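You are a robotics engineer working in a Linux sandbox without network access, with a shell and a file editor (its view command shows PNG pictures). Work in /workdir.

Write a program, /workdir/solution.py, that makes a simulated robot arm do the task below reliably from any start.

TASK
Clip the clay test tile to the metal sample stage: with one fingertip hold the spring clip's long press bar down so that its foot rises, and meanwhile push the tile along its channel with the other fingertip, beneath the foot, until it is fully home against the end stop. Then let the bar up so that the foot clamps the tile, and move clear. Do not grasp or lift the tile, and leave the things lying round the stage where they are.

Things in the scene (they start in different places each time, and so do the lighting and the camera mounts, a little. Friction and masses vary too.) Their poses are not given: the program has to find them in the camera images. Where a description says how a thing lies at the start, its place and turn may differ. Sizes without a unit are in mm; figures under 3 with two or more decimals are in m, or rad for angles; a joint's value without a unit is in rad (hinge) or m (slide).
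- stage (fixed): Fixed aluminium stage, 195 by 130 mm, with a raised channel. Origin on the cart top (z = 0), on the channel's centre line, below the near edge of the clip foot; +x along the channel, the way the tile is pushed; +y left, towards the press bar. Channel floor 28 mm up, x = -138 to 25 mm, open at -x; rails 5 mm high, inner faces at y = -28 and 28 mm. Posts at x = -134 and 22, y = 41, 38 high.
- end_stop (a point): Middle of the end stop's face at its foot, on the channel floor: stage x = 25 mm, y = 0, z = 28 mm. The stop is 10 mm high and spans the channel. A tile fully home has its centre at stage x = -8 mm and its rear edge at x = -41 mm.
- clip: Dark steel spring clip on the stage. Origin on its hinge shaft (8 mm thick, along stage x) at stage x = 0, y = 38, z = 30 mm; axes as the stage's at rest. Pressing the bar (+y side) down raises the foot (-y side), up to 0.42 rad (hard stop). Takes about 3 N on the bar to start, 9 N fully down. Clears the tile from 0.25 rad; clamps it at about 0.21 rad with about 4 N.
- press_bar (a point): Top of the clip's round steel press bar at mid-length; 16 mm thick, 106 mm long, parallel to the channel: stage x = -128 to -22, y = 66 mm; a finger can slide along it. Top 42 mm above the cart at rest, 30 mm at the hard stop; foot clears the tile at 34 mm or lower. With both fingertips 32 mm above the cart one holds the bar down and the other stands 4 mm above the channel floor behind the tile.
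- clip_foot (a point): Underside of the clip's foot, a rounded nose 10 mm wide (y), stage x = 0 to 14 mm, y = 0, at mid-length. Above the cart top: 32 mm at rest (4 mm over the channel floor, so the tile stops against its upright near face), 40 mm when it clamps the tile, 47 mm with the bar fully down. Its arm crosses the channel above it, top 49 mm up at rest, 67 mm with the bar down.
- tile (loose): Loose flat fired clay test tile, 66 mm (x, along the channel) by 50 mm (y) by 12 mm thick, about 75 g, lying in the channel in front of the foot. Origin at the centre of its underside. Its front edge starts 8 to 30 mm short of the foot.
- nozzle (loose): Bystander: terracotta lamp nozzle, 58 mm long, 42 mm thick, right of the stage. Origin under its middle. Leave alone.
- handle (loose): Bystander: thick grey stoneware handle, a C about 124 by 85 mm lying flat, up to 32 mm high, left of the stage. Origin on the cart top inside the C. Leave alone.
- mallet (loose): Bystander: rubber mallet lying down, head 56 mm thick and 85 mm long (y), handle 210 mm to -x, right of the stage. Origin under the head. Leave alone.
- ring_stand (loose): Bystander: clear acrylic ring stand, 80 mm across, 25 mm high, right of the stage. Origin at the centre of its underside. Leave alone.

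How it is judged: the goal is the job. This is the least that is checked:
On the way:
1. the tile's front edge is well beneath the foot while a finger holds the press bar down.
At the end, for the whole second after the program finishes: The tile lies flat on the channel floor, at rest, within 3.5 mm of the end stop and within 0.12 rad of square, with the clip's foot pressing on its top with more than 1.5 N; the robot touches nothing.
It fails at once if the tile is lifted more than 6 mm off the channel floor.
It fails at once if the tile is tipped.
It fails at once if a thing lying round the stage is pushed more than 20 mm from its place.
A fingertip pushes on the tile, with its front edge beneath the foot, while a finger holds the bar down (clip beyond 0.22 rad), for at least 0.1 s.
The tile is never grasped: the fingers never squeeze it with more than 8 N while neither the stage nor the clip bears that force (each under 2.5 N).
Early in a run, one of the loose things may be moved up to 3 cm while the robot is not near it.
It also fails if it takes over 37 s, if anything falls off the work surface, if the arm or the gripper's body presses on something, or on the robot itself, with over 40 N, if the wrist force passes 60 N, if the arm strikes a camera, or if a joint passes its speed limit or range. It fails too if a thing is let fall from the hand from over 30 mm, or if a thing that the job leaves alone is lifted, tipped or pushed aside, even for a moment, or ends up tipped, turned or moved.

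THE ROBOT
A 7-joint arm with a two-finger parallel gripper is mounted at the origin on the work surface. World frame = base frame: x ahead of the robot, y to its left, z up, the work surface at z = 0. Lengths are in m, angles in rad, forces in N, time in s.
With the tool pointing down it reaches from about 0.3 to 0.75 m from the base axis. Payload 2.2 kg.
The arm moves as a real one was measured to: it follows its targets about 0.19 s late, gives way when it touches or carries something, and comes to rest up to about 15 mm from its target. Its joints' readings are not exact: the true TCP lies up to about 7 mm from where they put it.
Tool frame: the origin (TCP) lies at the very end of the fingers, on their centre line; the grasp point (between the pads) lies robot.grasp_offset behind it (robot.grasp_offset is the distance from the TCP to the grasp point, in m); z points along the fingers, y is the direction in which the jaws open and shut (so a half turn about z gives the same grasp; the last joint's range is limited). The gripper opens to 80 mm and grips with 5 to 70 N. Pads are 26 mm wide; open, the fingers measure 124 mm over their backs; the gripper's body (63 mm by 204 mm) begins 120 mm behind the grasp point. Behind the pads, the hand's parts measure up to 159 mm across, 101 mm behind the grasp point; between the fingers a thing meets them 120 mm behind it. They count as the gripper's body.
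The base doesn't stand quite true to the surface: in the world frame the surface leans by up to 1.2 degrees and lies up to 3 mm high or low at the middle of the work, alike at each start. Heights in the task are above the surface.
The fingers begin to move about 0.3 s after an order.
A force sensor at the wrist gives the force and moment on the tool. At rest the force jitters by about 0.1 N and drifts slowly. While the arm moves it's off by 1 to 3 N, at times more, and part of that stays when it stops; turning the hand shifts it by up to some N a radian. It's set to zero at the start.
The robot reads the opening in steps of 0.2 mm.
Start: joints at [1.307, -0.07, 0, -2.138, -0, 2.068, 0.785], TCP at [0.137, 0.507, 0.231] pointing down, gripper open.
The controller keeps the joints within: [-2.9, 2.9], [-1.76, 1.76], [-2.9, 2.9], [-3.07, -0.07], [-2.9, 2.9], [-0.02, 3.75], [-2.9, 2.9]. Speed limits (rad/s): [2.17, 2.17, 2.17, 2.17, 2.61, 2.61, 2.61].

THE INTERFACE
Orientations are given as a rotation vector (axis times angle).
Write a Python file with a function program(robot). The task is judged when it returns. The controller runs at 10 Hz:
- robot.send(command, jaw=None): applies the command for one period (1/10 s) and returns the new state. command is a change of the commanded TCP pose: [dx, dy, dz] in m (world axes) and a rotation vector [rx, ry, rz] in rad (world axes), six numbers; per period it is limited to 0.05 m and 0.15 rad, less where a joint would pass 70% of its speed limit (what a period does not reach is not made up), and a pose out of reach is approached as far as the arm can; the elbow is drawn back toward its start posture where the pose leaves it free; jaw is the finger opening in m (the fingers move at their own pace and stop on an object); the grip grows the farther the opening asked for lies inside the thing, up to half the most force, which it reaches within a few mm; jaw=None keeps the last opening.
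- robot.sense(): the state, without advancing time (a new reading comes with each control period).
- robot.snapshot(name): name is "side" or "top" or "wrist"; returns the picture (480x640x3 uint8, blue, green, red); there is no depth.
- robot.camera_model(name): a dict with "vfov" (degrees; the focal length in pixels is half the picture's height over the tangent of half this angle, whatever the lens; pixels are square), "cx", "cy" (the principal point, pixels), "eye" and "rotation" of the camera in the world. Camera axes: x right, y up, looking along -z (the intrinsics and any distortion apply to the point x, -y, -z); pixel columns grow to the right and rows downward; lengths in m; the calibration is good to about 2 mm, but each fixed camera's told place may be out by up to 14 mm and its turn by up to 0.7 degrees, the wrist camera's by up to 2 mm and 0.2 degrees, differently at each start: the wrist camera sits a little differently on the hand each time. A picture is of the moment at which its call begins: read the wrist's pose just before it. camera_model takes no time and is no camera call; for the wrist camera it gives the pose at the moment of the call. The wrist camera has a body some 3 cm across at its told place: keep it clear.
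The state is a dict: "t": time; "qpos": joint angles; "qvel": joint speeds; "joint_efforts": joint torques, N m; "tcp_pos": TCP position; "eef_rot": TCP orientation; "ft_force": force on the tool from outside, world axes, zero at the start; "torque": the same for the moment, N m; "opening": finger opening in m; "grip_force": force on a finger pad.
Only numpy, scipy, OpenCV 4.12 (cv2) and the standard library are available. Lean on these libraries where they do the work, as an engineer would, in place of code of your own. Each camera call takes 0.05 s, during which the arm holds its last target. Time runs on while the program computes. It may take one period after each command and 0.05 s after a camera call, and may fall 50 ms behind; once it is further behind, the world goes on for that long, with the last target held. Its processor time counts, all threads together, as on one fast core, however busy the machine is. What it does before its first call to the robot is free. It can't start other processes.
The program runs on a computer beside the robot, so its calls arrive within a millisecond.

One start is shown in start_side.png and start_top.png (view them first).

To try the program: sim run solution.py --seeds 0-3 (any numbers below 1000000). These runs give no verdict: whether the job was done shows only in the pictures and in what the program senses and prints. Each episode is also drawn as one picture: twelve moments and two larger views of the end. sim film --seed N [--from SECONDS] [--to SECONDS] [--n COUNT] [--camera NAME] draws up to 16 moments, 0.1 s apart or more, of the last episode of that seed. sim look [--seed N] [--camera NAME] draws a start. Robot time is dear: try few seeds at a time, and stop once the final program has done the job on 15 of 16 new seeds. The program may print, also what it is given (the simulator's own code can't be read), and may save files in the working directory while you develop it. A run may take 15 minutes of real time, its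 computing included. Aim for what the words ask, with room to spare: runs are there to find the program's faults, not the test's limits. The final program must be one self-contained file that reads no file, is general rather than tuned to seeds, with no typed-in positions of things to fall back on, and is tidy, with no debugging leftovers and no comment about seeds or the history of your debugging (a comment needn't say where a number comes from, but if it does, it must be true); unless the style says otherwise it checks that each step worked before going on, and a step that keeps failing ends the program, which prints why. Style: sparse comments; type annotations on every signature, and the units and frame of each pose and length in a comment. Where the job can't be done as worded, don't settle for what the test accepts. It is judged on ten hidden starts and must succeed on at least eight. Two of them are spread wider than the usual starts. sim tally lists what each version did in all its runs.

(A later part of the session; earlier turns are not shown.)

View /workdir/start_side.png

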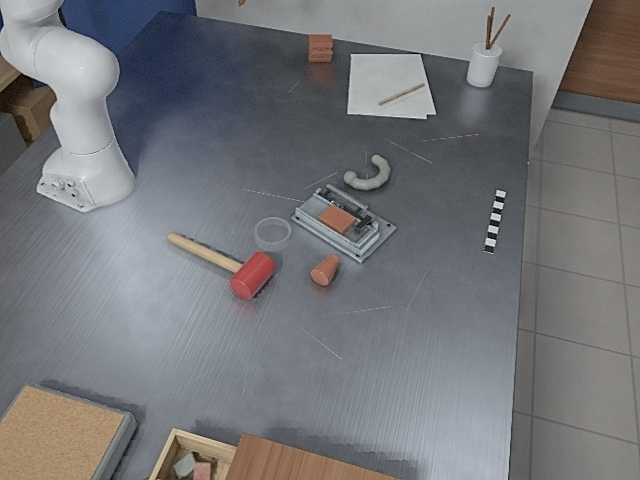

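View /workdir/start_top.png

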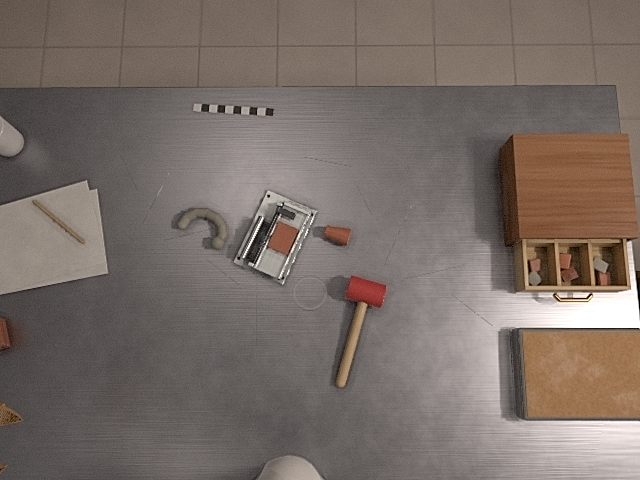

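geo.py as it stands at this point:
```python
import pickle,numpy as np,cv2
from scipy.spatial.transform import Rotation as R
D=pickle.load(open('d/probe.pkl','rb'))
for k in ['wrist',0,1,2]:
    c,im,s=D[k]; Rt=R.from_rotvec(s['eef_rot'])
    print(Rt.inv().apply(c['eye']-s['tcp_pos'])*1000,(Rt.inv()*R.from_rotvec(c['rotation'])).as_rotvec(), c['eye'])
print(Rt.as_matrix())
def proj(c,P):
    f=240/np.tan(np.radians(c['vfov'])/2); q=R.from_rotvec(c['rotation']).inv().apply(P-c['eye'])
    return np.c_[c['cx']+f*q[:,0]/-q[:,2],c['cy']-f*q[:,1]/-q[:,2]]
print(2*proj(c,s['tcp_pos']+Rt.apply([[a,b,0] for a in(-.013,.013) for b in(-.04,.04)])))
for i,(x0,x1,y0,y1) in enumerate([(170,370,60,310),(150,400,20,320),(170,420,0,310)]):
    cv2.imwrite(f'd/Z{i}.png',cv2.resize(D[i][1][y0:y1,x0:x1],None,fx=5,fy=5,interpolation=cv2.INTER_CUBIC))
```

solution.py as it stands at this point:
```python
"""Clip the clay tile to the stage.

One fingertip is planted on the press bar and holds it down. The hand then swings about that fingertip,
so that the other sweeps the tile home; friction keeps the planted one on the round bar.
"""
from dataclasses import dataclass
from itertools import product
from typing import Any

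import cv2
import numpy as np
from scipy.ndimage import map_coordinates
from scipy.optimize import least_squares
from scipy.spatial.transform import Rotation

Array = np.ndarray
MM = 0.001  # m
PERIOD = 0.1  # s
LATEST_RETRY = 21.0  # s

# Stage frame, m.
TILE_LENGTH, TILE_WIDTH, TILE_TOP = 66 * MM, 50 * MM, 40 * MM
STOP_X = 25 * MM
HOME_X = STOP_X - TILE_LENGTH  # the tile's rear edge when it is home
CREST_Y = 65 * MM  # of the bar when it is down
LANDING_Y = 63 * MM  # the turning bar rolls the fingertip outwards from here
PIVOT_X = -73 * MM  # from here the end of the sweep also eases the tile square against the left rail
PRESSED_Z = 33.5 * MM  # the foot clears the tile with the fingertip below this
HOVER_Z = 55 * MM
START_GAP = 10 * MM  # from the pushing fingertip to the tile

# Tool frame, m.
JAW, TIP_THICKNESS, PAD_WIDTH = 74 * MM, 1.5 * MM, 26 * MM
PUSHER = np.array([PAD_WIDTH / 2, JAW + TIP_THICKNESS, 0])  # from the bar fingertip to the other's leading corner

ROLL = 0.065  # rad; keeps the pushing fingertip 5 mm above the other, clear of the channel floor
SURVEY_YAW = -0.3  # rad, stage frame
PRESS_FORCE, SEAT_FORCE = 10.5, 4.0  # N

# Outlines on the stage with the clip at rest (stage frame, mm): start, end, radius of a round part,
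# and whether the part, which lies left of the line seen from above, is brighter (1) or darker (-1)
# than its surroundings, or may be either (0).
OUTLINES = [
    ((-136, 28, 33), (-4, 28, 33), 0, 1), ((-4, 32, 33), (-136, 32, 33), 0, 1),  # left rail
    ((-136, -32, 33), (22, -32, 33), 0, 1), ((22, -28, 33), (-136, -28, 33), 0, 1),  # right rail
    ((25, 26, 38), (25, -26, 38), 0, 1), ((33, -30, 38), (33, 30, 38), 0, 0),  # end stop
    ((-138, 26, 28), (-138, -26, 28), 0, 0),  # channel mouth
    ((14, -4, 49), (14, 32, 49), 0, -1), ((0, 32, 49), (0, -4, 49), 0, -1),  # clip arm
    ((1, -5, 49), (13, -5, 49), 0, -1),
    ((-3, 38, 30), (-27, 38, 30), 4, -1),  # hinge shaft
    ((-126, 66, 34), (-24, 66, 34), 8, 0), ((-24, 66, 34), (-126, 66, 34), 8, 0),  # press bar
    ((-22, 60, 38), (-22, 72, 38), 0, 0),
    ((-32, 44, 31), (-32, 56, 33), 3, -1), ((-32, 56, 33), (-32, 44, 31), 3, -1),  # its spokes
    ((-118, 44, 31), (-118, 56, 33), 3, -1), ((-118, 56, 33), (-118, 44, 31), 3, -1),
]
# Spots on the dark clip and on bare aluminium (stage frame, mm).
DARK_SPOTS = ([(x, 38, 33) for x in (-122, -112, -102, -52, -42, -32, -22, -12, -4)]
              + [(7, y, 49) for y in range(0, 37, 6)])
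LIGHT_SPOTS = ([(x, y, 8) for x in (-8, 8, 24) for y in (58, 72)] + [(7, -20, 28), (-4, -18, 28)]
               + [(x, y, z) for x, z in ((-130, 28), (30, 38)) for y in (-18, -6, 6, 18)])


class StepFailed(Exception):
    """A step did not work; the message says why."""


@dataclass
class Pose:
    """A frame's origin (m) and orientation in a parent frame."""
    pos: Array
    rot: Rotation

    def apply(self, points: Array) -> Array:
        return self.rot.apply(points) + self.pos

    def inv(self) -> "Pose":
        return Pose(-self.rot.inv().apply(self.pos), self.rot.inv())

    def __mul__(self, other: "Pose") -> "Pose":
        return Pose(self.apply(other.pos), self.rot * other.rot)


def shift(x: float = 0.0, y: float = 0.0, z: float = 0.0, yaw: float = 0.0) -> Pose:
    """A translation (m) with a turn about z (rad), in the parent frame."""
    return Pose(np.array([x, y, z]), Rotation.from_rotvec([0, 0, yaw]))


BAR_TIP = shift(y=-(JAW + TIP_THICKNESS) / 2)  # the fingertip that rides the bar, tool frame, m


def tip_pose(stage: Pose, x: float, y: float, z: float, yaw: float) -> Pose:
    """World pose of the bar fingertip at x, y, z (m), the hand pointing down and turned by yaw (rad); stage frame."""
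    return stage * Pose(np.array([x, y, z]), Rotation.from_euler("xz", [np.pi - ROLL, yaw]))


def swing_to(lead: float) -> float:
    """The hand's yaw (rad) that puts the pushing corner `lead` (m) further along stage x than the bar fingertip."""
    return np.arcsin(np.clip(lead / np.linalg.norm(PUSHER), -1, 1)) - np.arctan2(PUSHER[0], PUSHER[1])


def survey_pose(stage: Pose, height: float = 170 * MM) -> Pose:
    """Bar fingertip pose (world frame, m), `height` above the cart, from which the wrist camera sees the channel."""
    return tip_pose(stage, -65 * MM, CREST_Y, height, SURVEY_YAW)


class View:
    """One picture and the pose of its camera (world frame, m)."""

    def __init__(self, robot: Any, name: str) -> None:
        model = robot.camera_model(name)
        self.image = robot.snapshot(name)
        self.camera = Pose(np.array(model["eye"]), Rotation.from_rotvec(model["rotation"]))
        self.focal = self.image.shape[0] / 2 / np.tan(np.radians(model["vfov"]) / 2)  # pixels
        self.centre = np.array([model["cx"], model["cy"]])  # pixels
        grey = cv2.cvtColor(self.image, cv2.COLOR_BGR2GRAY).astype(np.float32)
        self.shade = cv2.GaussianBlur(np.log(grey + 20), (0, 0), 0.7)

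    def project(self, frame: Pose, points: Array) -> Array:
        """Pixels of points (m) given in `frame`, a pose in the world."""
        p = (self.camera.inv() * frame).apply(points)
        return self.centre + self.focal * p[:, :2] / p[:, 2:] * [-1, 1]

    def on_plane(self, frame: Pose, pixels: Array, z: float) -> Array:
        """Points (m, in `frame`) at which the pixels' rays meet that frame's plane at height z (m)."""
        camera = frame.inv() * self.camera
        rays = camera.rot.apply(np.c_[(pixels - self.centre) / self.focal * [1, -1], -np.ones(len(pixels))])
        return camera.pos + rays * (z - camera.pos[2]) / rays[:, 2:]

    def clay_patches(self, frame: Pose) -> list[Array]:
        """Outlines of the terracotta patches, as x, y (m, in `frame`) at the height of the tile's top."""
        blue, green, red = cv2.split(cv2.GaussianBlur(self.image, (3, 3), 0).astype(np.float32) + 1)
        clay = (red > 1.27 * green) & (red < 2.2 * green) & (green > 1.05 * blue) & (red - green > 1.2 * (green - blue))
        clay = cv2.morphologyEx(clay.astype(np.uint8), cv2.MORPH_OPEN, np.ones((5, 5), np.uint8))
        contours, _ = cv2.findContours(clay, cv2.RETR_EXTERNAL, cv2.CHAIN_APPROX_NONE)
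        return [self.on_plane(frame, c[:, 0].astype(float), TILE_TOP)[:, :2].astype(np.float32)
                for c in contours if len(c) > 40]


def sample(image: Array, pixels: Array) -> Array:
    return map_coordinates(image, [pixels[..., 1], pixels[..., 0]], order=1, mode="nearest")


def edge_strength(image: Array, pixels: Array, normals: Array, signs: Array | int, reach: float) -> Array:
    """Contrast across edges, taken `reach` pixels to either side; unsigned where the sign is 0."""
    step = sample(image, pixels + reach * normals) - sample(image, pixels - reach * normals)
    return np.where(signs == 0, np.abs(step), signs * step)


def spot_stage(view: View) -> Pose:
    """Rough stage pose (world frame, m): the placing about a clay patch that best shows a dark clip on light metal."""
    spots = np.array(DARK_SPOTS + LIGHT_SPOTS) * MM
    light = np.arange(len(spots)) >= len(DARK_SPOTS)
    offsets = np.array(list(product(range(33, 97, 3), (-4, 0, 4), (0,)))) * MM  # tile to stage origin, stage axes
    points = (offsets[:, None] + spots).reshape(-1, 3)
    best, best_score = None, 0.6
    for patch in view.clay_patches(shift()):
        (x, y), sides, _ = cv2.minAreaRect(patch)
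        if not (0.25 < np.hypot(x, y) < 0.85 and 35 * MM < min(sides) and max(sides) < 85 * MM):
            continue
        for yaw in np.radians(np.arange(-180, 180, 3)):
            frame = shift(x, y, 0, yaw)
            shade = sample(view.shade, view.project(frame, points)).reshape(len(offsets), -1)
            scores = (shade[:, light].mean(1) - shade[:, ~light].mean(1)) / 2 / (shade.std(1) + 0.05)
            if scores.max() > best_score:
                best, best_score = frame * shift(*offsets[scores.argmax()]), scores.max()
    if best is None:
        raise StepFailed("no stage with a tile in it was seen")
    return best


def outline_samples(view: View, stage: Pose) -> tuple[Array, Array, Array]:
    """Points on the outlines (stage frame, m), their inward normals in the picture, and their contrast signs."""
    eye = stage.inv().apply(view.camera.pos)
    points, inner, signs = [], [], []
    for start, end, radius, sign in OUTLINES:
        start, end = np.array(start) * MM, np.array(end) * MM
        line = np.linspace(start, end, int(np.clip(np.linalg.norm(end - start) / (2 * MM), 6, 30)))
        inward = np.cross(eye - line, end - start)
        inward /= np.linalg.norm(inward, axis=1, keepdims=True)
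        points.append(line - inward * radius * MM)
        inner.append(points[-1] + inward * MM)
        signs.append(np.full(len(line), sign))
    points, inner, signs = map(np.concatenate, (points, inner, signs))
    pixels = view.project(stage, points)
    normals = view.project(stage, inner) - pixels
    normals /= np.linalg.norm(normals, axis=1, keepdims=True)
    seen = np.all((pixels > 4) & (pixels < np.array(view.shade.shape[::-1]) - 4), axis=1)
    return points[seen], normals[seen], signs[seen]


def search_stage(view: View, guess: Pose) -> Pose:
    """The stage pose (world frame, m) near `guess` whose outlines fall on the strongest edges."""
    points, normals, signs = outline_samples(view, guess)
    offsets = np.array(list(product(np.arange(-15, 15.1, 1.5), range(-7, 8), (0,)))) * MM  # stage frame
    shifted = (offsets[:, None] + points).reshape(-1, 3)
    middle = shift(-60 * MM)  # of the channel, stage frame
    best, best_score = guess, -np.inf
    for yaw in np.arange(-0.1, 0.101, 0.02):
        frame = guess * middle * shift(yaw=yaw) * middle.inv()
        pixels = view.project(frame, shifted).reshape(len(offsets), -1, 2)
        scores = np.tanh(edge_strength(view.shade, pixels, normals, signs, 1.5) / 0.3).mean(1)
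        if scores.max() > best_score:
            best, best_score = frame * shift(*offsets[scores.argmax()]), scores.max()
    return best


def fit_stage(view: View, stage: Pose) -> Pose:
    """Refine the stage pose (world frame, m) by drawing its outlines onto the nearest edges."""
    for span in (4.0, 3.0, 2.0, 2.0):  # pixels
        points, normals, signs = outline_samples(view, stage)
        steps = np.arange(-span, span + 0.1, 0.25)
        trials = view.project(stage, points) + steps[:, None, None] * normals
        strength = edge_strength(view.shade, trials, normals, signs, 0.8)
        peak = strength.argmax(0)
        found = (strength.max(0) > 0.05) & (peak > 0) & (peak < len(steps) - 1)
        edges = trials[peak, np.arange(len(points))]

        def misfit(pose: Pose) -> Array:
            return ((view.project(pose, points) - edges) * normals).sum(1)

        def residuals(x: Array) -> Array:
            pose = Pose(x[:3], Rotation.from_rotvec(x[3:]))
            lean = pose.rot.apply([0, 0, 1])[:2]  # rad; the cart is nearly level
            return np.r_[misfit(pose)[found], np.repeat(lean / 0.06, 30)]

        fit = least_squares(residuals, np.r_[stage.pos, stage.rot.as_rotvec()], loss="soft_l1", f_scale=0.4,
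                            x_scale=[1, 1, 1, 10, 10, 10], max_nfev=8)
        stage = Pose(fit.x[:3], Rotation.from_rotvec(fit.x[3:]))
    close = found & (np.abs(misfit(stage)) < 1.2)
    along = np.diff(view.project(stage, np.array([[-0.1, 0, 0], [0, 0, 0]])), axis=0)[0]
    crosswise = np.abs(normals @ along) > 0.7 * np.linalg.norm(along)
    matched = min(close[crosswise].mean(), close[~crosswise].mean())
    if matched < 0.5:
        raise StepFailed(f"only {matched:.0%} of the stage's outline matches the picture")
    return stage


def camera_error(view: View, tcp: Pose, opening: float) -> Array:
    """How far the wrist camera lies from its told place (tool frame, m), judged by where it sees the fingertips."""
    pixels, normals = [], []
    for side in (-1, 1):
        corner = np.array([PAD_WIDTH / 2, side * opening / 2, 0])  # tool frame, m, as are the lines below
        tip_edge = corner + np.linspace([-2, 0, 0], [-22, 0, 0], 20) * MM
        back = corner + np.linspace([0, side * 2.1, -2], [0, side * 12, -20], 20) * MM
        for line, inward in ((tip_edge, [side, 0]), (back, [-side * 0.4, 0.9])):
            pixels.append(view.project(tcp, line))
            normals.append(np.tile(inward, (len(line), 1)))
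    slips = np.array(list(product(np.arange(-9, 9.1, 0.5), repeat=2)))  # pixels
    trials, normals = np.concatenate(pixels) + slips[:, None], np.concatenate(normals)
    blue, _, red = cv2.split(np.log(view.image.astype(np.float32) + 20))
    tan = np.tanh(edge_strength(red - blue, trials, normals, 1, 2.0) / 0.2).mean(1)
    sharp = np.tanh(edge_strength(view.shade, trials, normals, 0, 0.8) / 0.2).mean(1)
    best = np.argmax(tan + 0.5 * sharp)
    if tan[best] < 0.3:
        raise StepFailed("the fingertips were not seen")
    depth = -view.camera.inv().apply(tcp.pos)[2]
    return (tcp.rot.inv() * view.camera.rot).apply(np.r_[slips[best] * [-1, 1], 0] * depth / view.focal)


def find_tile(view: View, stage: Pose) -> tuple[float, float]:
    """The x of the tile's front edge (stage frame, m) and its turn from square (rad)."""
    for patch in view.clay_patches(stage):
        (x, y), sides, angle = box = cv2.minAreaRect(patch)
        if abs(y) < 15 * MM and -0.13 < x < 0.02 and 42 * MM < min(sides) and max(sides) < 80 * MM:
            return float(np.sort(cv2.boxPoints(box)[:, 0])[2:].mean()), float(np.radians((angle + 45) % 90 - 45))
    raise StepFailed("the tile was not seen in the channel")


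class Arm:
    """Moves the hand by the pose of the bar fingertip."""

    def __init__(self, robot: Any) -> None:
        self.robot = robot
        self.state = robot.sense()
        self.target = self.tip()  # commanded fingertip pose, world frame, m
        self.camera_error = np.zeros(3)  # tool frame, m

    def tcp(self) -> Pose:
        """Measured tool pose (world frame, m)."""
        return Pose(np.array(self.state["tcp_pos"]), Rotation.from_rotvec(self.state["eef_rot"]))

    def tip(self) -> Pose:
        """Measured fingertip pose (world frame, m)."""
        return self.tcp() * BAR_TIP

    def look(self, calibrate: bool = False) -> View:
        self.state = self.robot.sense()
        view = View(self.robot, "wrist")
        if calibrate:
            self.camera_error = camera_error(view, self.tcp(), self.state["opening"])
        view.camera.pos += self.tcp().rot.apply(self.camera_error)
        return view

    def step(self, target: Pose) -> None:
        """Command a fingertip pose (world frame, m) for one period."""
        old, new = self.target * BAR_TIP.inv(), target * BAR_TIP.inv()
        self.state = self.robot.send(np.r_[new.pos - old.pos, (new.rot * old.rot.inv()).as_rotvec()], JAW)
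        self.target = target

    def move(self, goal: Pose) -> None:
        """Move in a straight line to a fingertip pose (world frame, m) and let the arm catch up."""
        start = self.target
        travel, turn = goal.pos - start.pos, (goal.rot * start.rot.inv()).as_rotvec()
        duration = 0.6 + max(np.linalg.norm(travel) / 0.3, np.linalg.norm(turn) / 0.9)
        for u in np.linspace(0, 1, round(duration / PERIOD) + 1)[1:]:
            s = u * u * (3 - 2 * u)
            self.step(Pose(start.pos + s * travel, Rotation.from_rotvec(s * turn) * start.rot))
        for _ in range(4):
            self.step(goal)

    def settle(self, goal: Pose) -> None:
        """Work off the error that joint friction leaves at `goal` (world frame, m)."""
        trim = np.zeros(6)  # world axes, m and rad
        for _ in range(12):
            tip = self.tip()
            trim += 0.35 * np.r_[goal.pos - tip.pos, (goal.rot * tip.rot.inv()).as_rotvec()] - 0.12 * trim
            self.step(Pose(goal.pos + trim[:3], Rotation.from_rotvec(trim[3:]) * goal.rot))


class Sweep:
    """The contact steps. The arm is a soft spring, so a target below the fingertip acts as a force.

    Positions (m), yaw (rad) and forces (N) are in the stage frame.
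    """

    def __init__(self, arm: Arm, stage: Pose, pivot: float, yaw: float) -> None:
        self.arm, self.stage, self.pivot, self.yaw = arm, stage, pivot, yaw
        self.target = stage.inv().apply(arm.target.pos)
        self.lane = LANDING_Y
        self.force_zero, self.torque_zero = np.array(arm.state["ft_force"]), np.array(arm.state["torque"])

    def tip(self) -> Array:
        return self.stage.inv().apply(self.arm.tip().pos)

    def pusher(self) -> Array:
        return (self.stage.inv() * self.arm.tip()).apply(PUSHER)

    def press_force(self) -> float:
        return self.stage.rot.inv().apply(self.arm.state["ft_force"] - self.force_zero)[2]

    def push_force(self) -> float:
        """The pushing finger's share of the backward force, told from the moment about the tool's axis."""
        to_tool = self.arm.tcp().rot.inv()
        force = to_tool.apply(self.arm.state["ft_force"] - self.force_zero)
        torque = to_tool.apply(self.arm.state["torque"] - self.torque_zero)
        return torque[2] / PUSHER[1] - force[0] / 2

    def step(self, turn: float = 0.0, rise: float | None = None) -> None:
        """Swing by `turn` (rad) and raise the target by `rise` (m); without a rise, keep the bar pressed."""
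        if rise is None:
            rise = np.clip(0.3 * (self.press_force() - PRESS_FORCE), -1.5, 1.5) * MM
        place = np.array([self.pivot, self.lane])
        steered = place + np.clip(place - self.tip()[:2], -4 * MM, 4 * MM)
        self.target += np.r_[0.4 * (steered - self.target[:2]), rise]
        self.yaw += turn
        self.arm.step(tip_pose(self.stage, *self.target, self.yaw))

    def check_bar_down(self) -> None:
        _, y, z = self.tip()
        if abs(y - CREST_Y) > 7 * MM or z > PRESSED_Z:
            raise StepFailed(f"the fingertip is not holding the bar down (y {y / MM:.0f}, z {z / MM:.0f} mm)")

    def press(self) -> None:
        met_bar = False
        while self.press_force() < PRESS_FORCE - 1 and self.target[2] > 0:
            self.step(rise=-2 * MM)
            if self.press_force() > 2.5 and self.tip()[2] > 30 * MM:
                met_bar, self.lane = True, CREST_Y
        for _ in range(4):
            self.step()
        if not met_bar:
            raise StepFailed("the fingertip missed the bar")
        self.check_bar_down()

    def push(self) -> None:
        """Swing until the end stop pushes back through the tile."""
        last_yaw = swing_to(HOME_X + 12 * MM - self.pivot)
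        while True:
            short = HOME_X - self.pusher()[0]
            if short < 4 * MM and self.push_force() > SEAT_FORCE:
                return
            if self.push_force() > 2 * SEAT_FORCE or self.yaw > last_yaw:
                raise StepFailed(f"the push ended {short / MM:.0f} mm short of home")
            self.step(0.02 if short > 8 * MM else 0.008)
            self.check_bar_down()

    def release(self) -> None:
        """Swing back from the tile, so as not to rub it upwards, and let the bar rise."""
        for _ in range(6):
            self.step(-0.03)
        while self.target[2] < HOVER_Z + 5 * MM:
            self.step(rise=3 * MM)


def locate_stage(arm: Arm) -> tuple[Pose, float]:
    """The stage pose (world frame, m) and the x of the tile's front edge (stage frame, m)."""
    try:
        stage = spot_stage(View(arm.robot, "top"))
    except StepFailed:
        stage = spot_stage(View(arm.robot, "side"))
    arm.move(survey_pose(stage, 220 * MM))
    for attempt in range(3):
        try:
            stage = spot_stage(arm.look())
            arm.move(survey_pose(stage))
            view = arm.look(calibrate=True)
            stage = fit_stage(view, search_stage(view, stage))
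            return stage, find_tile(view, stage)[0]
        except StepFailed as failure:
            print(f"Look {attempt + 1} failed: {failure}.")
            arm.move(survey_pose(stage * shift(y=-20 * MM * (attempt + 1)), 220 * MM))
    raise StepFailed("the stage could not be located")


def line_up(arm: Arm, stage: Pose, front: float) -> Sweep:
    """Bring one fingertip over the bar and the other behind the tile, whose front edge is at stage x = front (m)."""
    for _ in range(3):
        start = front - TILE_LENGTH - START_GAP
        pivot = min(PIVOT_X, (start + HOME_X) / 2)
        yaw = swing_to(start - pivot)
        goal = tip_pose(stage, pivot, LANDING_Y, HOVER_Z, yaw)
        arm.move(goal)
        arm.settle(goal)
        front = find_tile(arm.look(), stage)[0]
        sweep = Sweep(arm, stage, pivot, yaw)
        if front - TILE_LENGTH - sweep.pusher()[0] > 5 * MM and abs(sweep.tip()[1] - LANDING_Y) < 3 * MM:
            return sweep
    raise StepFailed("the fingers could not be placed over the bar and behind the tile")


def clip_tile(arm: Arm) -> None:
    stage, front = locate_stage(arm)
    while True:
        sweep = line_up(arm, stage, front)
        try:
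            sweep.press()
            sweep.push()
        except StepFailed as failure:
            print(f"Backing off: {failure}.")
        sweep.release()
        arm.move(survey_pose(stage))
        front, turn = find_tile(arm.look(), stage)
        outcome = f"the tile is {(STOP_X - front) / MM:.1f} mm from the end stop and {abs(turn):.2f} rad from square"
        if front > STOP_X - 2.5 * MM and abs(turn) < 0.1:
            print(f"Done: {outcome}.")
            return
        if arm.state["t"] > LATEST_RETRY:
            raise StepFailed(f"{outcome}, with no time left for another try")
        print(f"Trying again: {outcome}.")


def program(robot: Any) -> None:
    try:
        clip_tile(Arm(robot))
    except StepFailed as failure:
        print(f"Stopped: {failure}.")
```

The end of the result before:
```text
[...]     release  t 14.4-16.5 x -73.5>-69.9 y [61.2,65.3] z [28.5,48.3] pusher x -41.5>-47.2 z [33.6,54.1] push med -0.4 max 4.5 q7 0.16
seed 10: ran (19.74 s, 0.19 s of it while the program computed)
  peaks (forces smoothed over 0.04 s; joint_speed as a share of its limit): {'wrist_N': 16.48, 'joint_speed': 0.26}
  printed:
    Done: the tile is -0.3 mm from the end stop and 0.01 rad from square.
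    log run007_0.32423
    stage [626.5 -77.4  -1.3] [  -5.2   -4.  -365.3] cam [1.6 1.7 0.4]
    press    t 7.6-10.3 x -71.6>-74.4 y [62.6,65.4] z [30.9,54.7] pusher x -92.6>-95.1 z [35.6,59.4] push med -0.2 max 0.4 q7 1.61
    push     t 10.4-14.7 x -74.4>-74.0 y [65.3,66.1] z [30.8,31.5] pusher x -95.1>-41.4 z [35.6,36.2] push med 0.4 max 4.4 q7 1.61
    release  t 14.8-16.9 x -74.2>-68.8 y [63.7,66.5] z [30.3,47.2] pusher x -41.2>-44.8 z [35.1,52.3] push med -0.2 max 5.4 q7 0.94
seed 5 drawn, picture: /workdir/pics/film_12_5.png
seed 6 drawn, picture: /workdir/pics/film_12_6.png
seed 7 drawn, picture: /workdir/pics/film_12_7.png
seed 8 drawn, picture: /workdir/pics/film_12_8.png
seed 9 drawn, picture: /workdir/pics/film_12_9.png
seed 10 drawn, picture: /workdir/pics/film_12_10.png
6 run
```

```bash
cd /workdir; mkdir -p looks; for s in $(seq 100 147); do p=$(sim look --seed $s --camera top | awk '{print $2}'); mv $p looks/top_$s.png; done
cat > marg.py <<'E'
import pickle,glob,numpy as np,cv2,types
src=open('solution.py').read()
src=src.replace('''    if best is None:
        raise StepFailed("no stage''','''    M['spot']=best_score
    if best is None:
        raise StepFailed("no stage''').replace("    if matched < 0.5:","    M['match']=matched\n    if matched < 0.5:").replace("    if tan[best] < 0.3:","    M['tan']=tan[best]\n    if tan[best] < 0.3:").replace("            return float(np.sort","            M['sides']=np.sort(sides)*1000\n            return float(np.sort")
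M={}; exec(src)
np.set_printoptions(precision=1,suppress=True,linewidth=200)
class Fake:
    def __init__(s,c,im): s.c,s.im=c,im
    def camera_model(s,n): return s.c
    def snapshot(s,n): return s.im
def show(p): return f"{p.pos*1000} {p.rot.as_rotvec()[2]:.3f}"
def logs(pat):
  for f in sorted(glob.glob(pat)):
    L=pickle.load(open(f,'rb')); st=Pose(L['stage'][0],Rotation.from_rotvec(L['stage'][1])); V=[View(Fake(*r[:2]),'') for r in L['views']]
    a=spot_stage(V[0]); o=f"{f[2:8]} top {M['spot']:.2f} {show(st.inv()*a)}"; o+=f" tile {find_tile(V[0],a)[0]*1000:.0f}"
    b=spot_stage(V[1]); o+=f" | w {M['spot']:.2f} {show(st.inv()*b)}"
    s=L['views'][2][2]; tcp=Pose(s['tcp_pos'],Rotation.from_rotvec(s['eef_rot'])); e=camera_error(V[2],tcp,s['opening']); o+=f" | tan {M['tan']:.2f}"
    for v in V[2:]: v.camera.pos+=tcp.rot.apply(e)
    fit_stage(V[2],search_stage(V[2],b)); o+=f" match {M['match']:.2f}"
    for v in V[2:]: o+=f" | {find_tile(v,st)[0]*1000:.1f} {M['sides']}"
    print(o)
if __name__=='__main__':
    logs('d/run*.pkl')
    D=pickle.load(open('d/probe.pkl','rb'))
    try: print('side',show(spot_stage(View(Fake(*D['side'][:2]),''))),M['spot'])
    except StepFailed as e: print('side',e)
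    T=[]
    for f in sorted(glob.glob('looks/top*')):
        v=View(Fake(D['top'][0],cv2.imread(f)),'')
        try:
            a=spot_stage(v); print(f[10:13],show(a),f"{M['spot']:.2f}",end=' ; ')
            im=v.image.copy(); p=v.project(a,np.array([[-.138,0,.03],[.025,0,.03],[-.128,.066,.04],[-.022,.066,.04]])).astype(int)
            cv2.line(im,p[0],p[1],(0,255,0)); cv2.line(im,p[2],p[3],(0,255,255)); cv2.circle(im,p[1],3,(0,0,255),-1)
        except StepFailed as e: print(f,e); im=v.image.copy()
        cv2.putText(im,f[10:13],(135,150),0,.5,(255,255,255)); T.append(im[130:350,130:370])
    cv2.imwrite('m.png',np.vstack([np.hstack(T[i:i+8]) for i in range(0,48,8)]))
E
python3 marg.py
```

View /workdir/m.png

```text
run000 top 0.87 [-15.6  -3.9   1.3] -0.042 tile -13 | w 0.86 [1.7 4.8 1.2] 0.010 | tan 0.71 match 0.89 | -16.5 [52.4 65.7] | -17.4 [51.4 65.8] | -11.6 [51.9 65.6] | -12.2 [51.8 65.7] | 7.3 [51.8 65.4]
run001 top 0.87 [-15.5  -4.    0.6] -0.042 tile -13 | w 0.85 [-1.4  4.7  0.5] 0.010 | tan 0.72 match 0.89 | -16.6 [52.3 65.6] | -17.2 [51.4 65.8] | 25.1 [49.8 65.7]
run002 top 0.86 [-8.3 -1.4 -1.7] 0.035 tile -2 | w 0.86 [-0.1 -0.3 -1.7] -0.017 | tan 0.80 match 0.83 | -7.7 [50.6 65.9] | -8.6 [50.7 65.7] | 25.3 [49.8 65.9]
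run003 top 0.90 [-5.4 -0.7 -1.4] 0.022 tile -26 | w 0.86 [-0.1 -5.5 -1.4] -0.083 | tan 0.77 match 0.93 | -27.3 [52.6 66.8] | -29.3 [52.3 66.6] | 25.1 [50.3 65.8]
run004 top 0.88 [-3.4 -2.9 -1. ] 0.040 tile -7 | w 0.88 [-2.4  2.1 -1. ] -0.064 | tan 0.80 match 0.88 | -10.5 [52.1 65.7] | -11.2 [51.2 65.7] | 24.8 [49.6 65.1]
run005 top 0.84 [-8.6  2.8 -2.3] 0.078 tile -22 | w 0.87 [-1.3  3.5 -2.3] 0.026 | tan 0.78 match 0.88 | -23.4 [50.8 66.7] | -24.0 [50.9 66.3] | 25.4 [50.9 67.3]
run006 top 0.87 [10.   4.7 -0.4] -0.056 tile -9 | w 0.86 [-2.8 -3.8 -0.3] -0.004 | tan 0.66 match 0.88 | -13.9 [53.  66.3] | -14.8 [51.8 66.2] | 25.1 [50.2 65.9]
run007 top 0.85 [-9.5  2.6  1.4] -0.001 tile -13 | w 0.85 [-4.   5.1  1.4] -0.001 | tan 0.76 match 0.87 | -18.1 [51.4 66.1] | -18.8 [51.3 65.9] | 25.3 [49.9 65.8]
side [591.8 -37.5   0. ] 0.052 0.79935294
100 [591.2  84.9   0. ] -0.419 0.81 ; 101 [673.3 -48.    0. ] 0.105 0.88 ; 102 [492.3 -48.9   0. ] -0.157 0.86 ; 103 [563.6 -78.5   0. ] 0.367 0.88 ; 104 [631.4  24.2   0. ] -0.367 0.86 ; 105 [678.3 101.4   0. ] 0.000 0.87 ; 106 [ 583.9 -165.1    0. ] 0.052 0.88 ; 107 [660.6 -73.6   0. ] 0.262 0.87 ; 108 [590.3 110.6   0. ] -0.157 0.85 ; 109 [581.1 215.1   0. ] -0.209 0.88 ; 110 [666.2  60.1   0. ] 0.000 0.88 ; 111 [558.3   5.3   0. ] 0.209 0.86 ; 112 [609.9 146.7   0. ] -0.471 0.85 ; 113 [565.3 -85.1   0. ] 0.157 0.85 ; 114 [ 639.9 -140.3    0. ] 0.209 0.85 ; 115 [540.7  61.3   0. ] 0.367 0.86 ; 116 [543.8 215.9   0. ] 0.524 0.86 ; 117 [536.2 -54.7   0. ] -0.105 0.86 ; 118 [639.8 202.2   0. ] -0.209 0.83 ; 119 [670.2 -26.9   0. ] -0.367 0.88 ; 120 [573.6 -86.    0. ] 0.157 0.88 ; 121 [643.8 -14.3   0. ] 0.105 0.85 ; 122 [607.4 -22.4   0. ] -0.262 0.84 ; 123 [628.3 -70.    0. ] -0.314 0.87 ; 124 [558.7  40.    0. ] 0.314 0.87 ; 125 [682.   98.2   0. ] -0.314 0.84 ; 126 [561.7 235.2   0. ] 0.524 0.85 ; 127 [579.6  -3.6   0. ] 0.471 0.84 ; 128 [673.9 -55.7   0. ] -0.052 0.88 ; 129 [481.  11.   0.] 0.419 0.86 ; 130 [ 531.3 -176.7    0.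 ] -0.105 0.86 ; 131 [682.9  72.    0. ] -0.367 0.86 ; 132 [559.1  32.6   0. ] 0.419 0.86 ; 133 [575.4  73.9   0. ] 0.000 0.82 ; 134 [674.2  97.    0. ] 0.262 0.87 ; 135 [588.3  19.    0. ] 0.419 0.84 ; 136 [ 669.1 -170.6    0. ] -0.052 0.87 ; 137 [ 569.2 -159.6    0. ] 0.157 0.86 ; 138 [540.9  55.1   0. ] 0.471 0.84 ; 139 [675.3 -91.    0. ] -0.419 0.84 ; 140 [593.3 117.5   0. ] -0.262 0.86 ; 141 [672.8  10.5   0. ] -0.419 0.89 ; 142 [633.5 -18.8   0. ] 0.471 0.83 ; 143 [577.3 114.8   0. ] 0.209 0.84 ; 144 [630.9 -51.6   0. ] -0.367 0.86 ; 145 [604.    3.3   0. ] -0.314 0.86 ; 146 [555.1 -21.9   0. ] 0.000 0.86 ; 147 [629.3 144.    0. ] 0.052 0.88 ;
```

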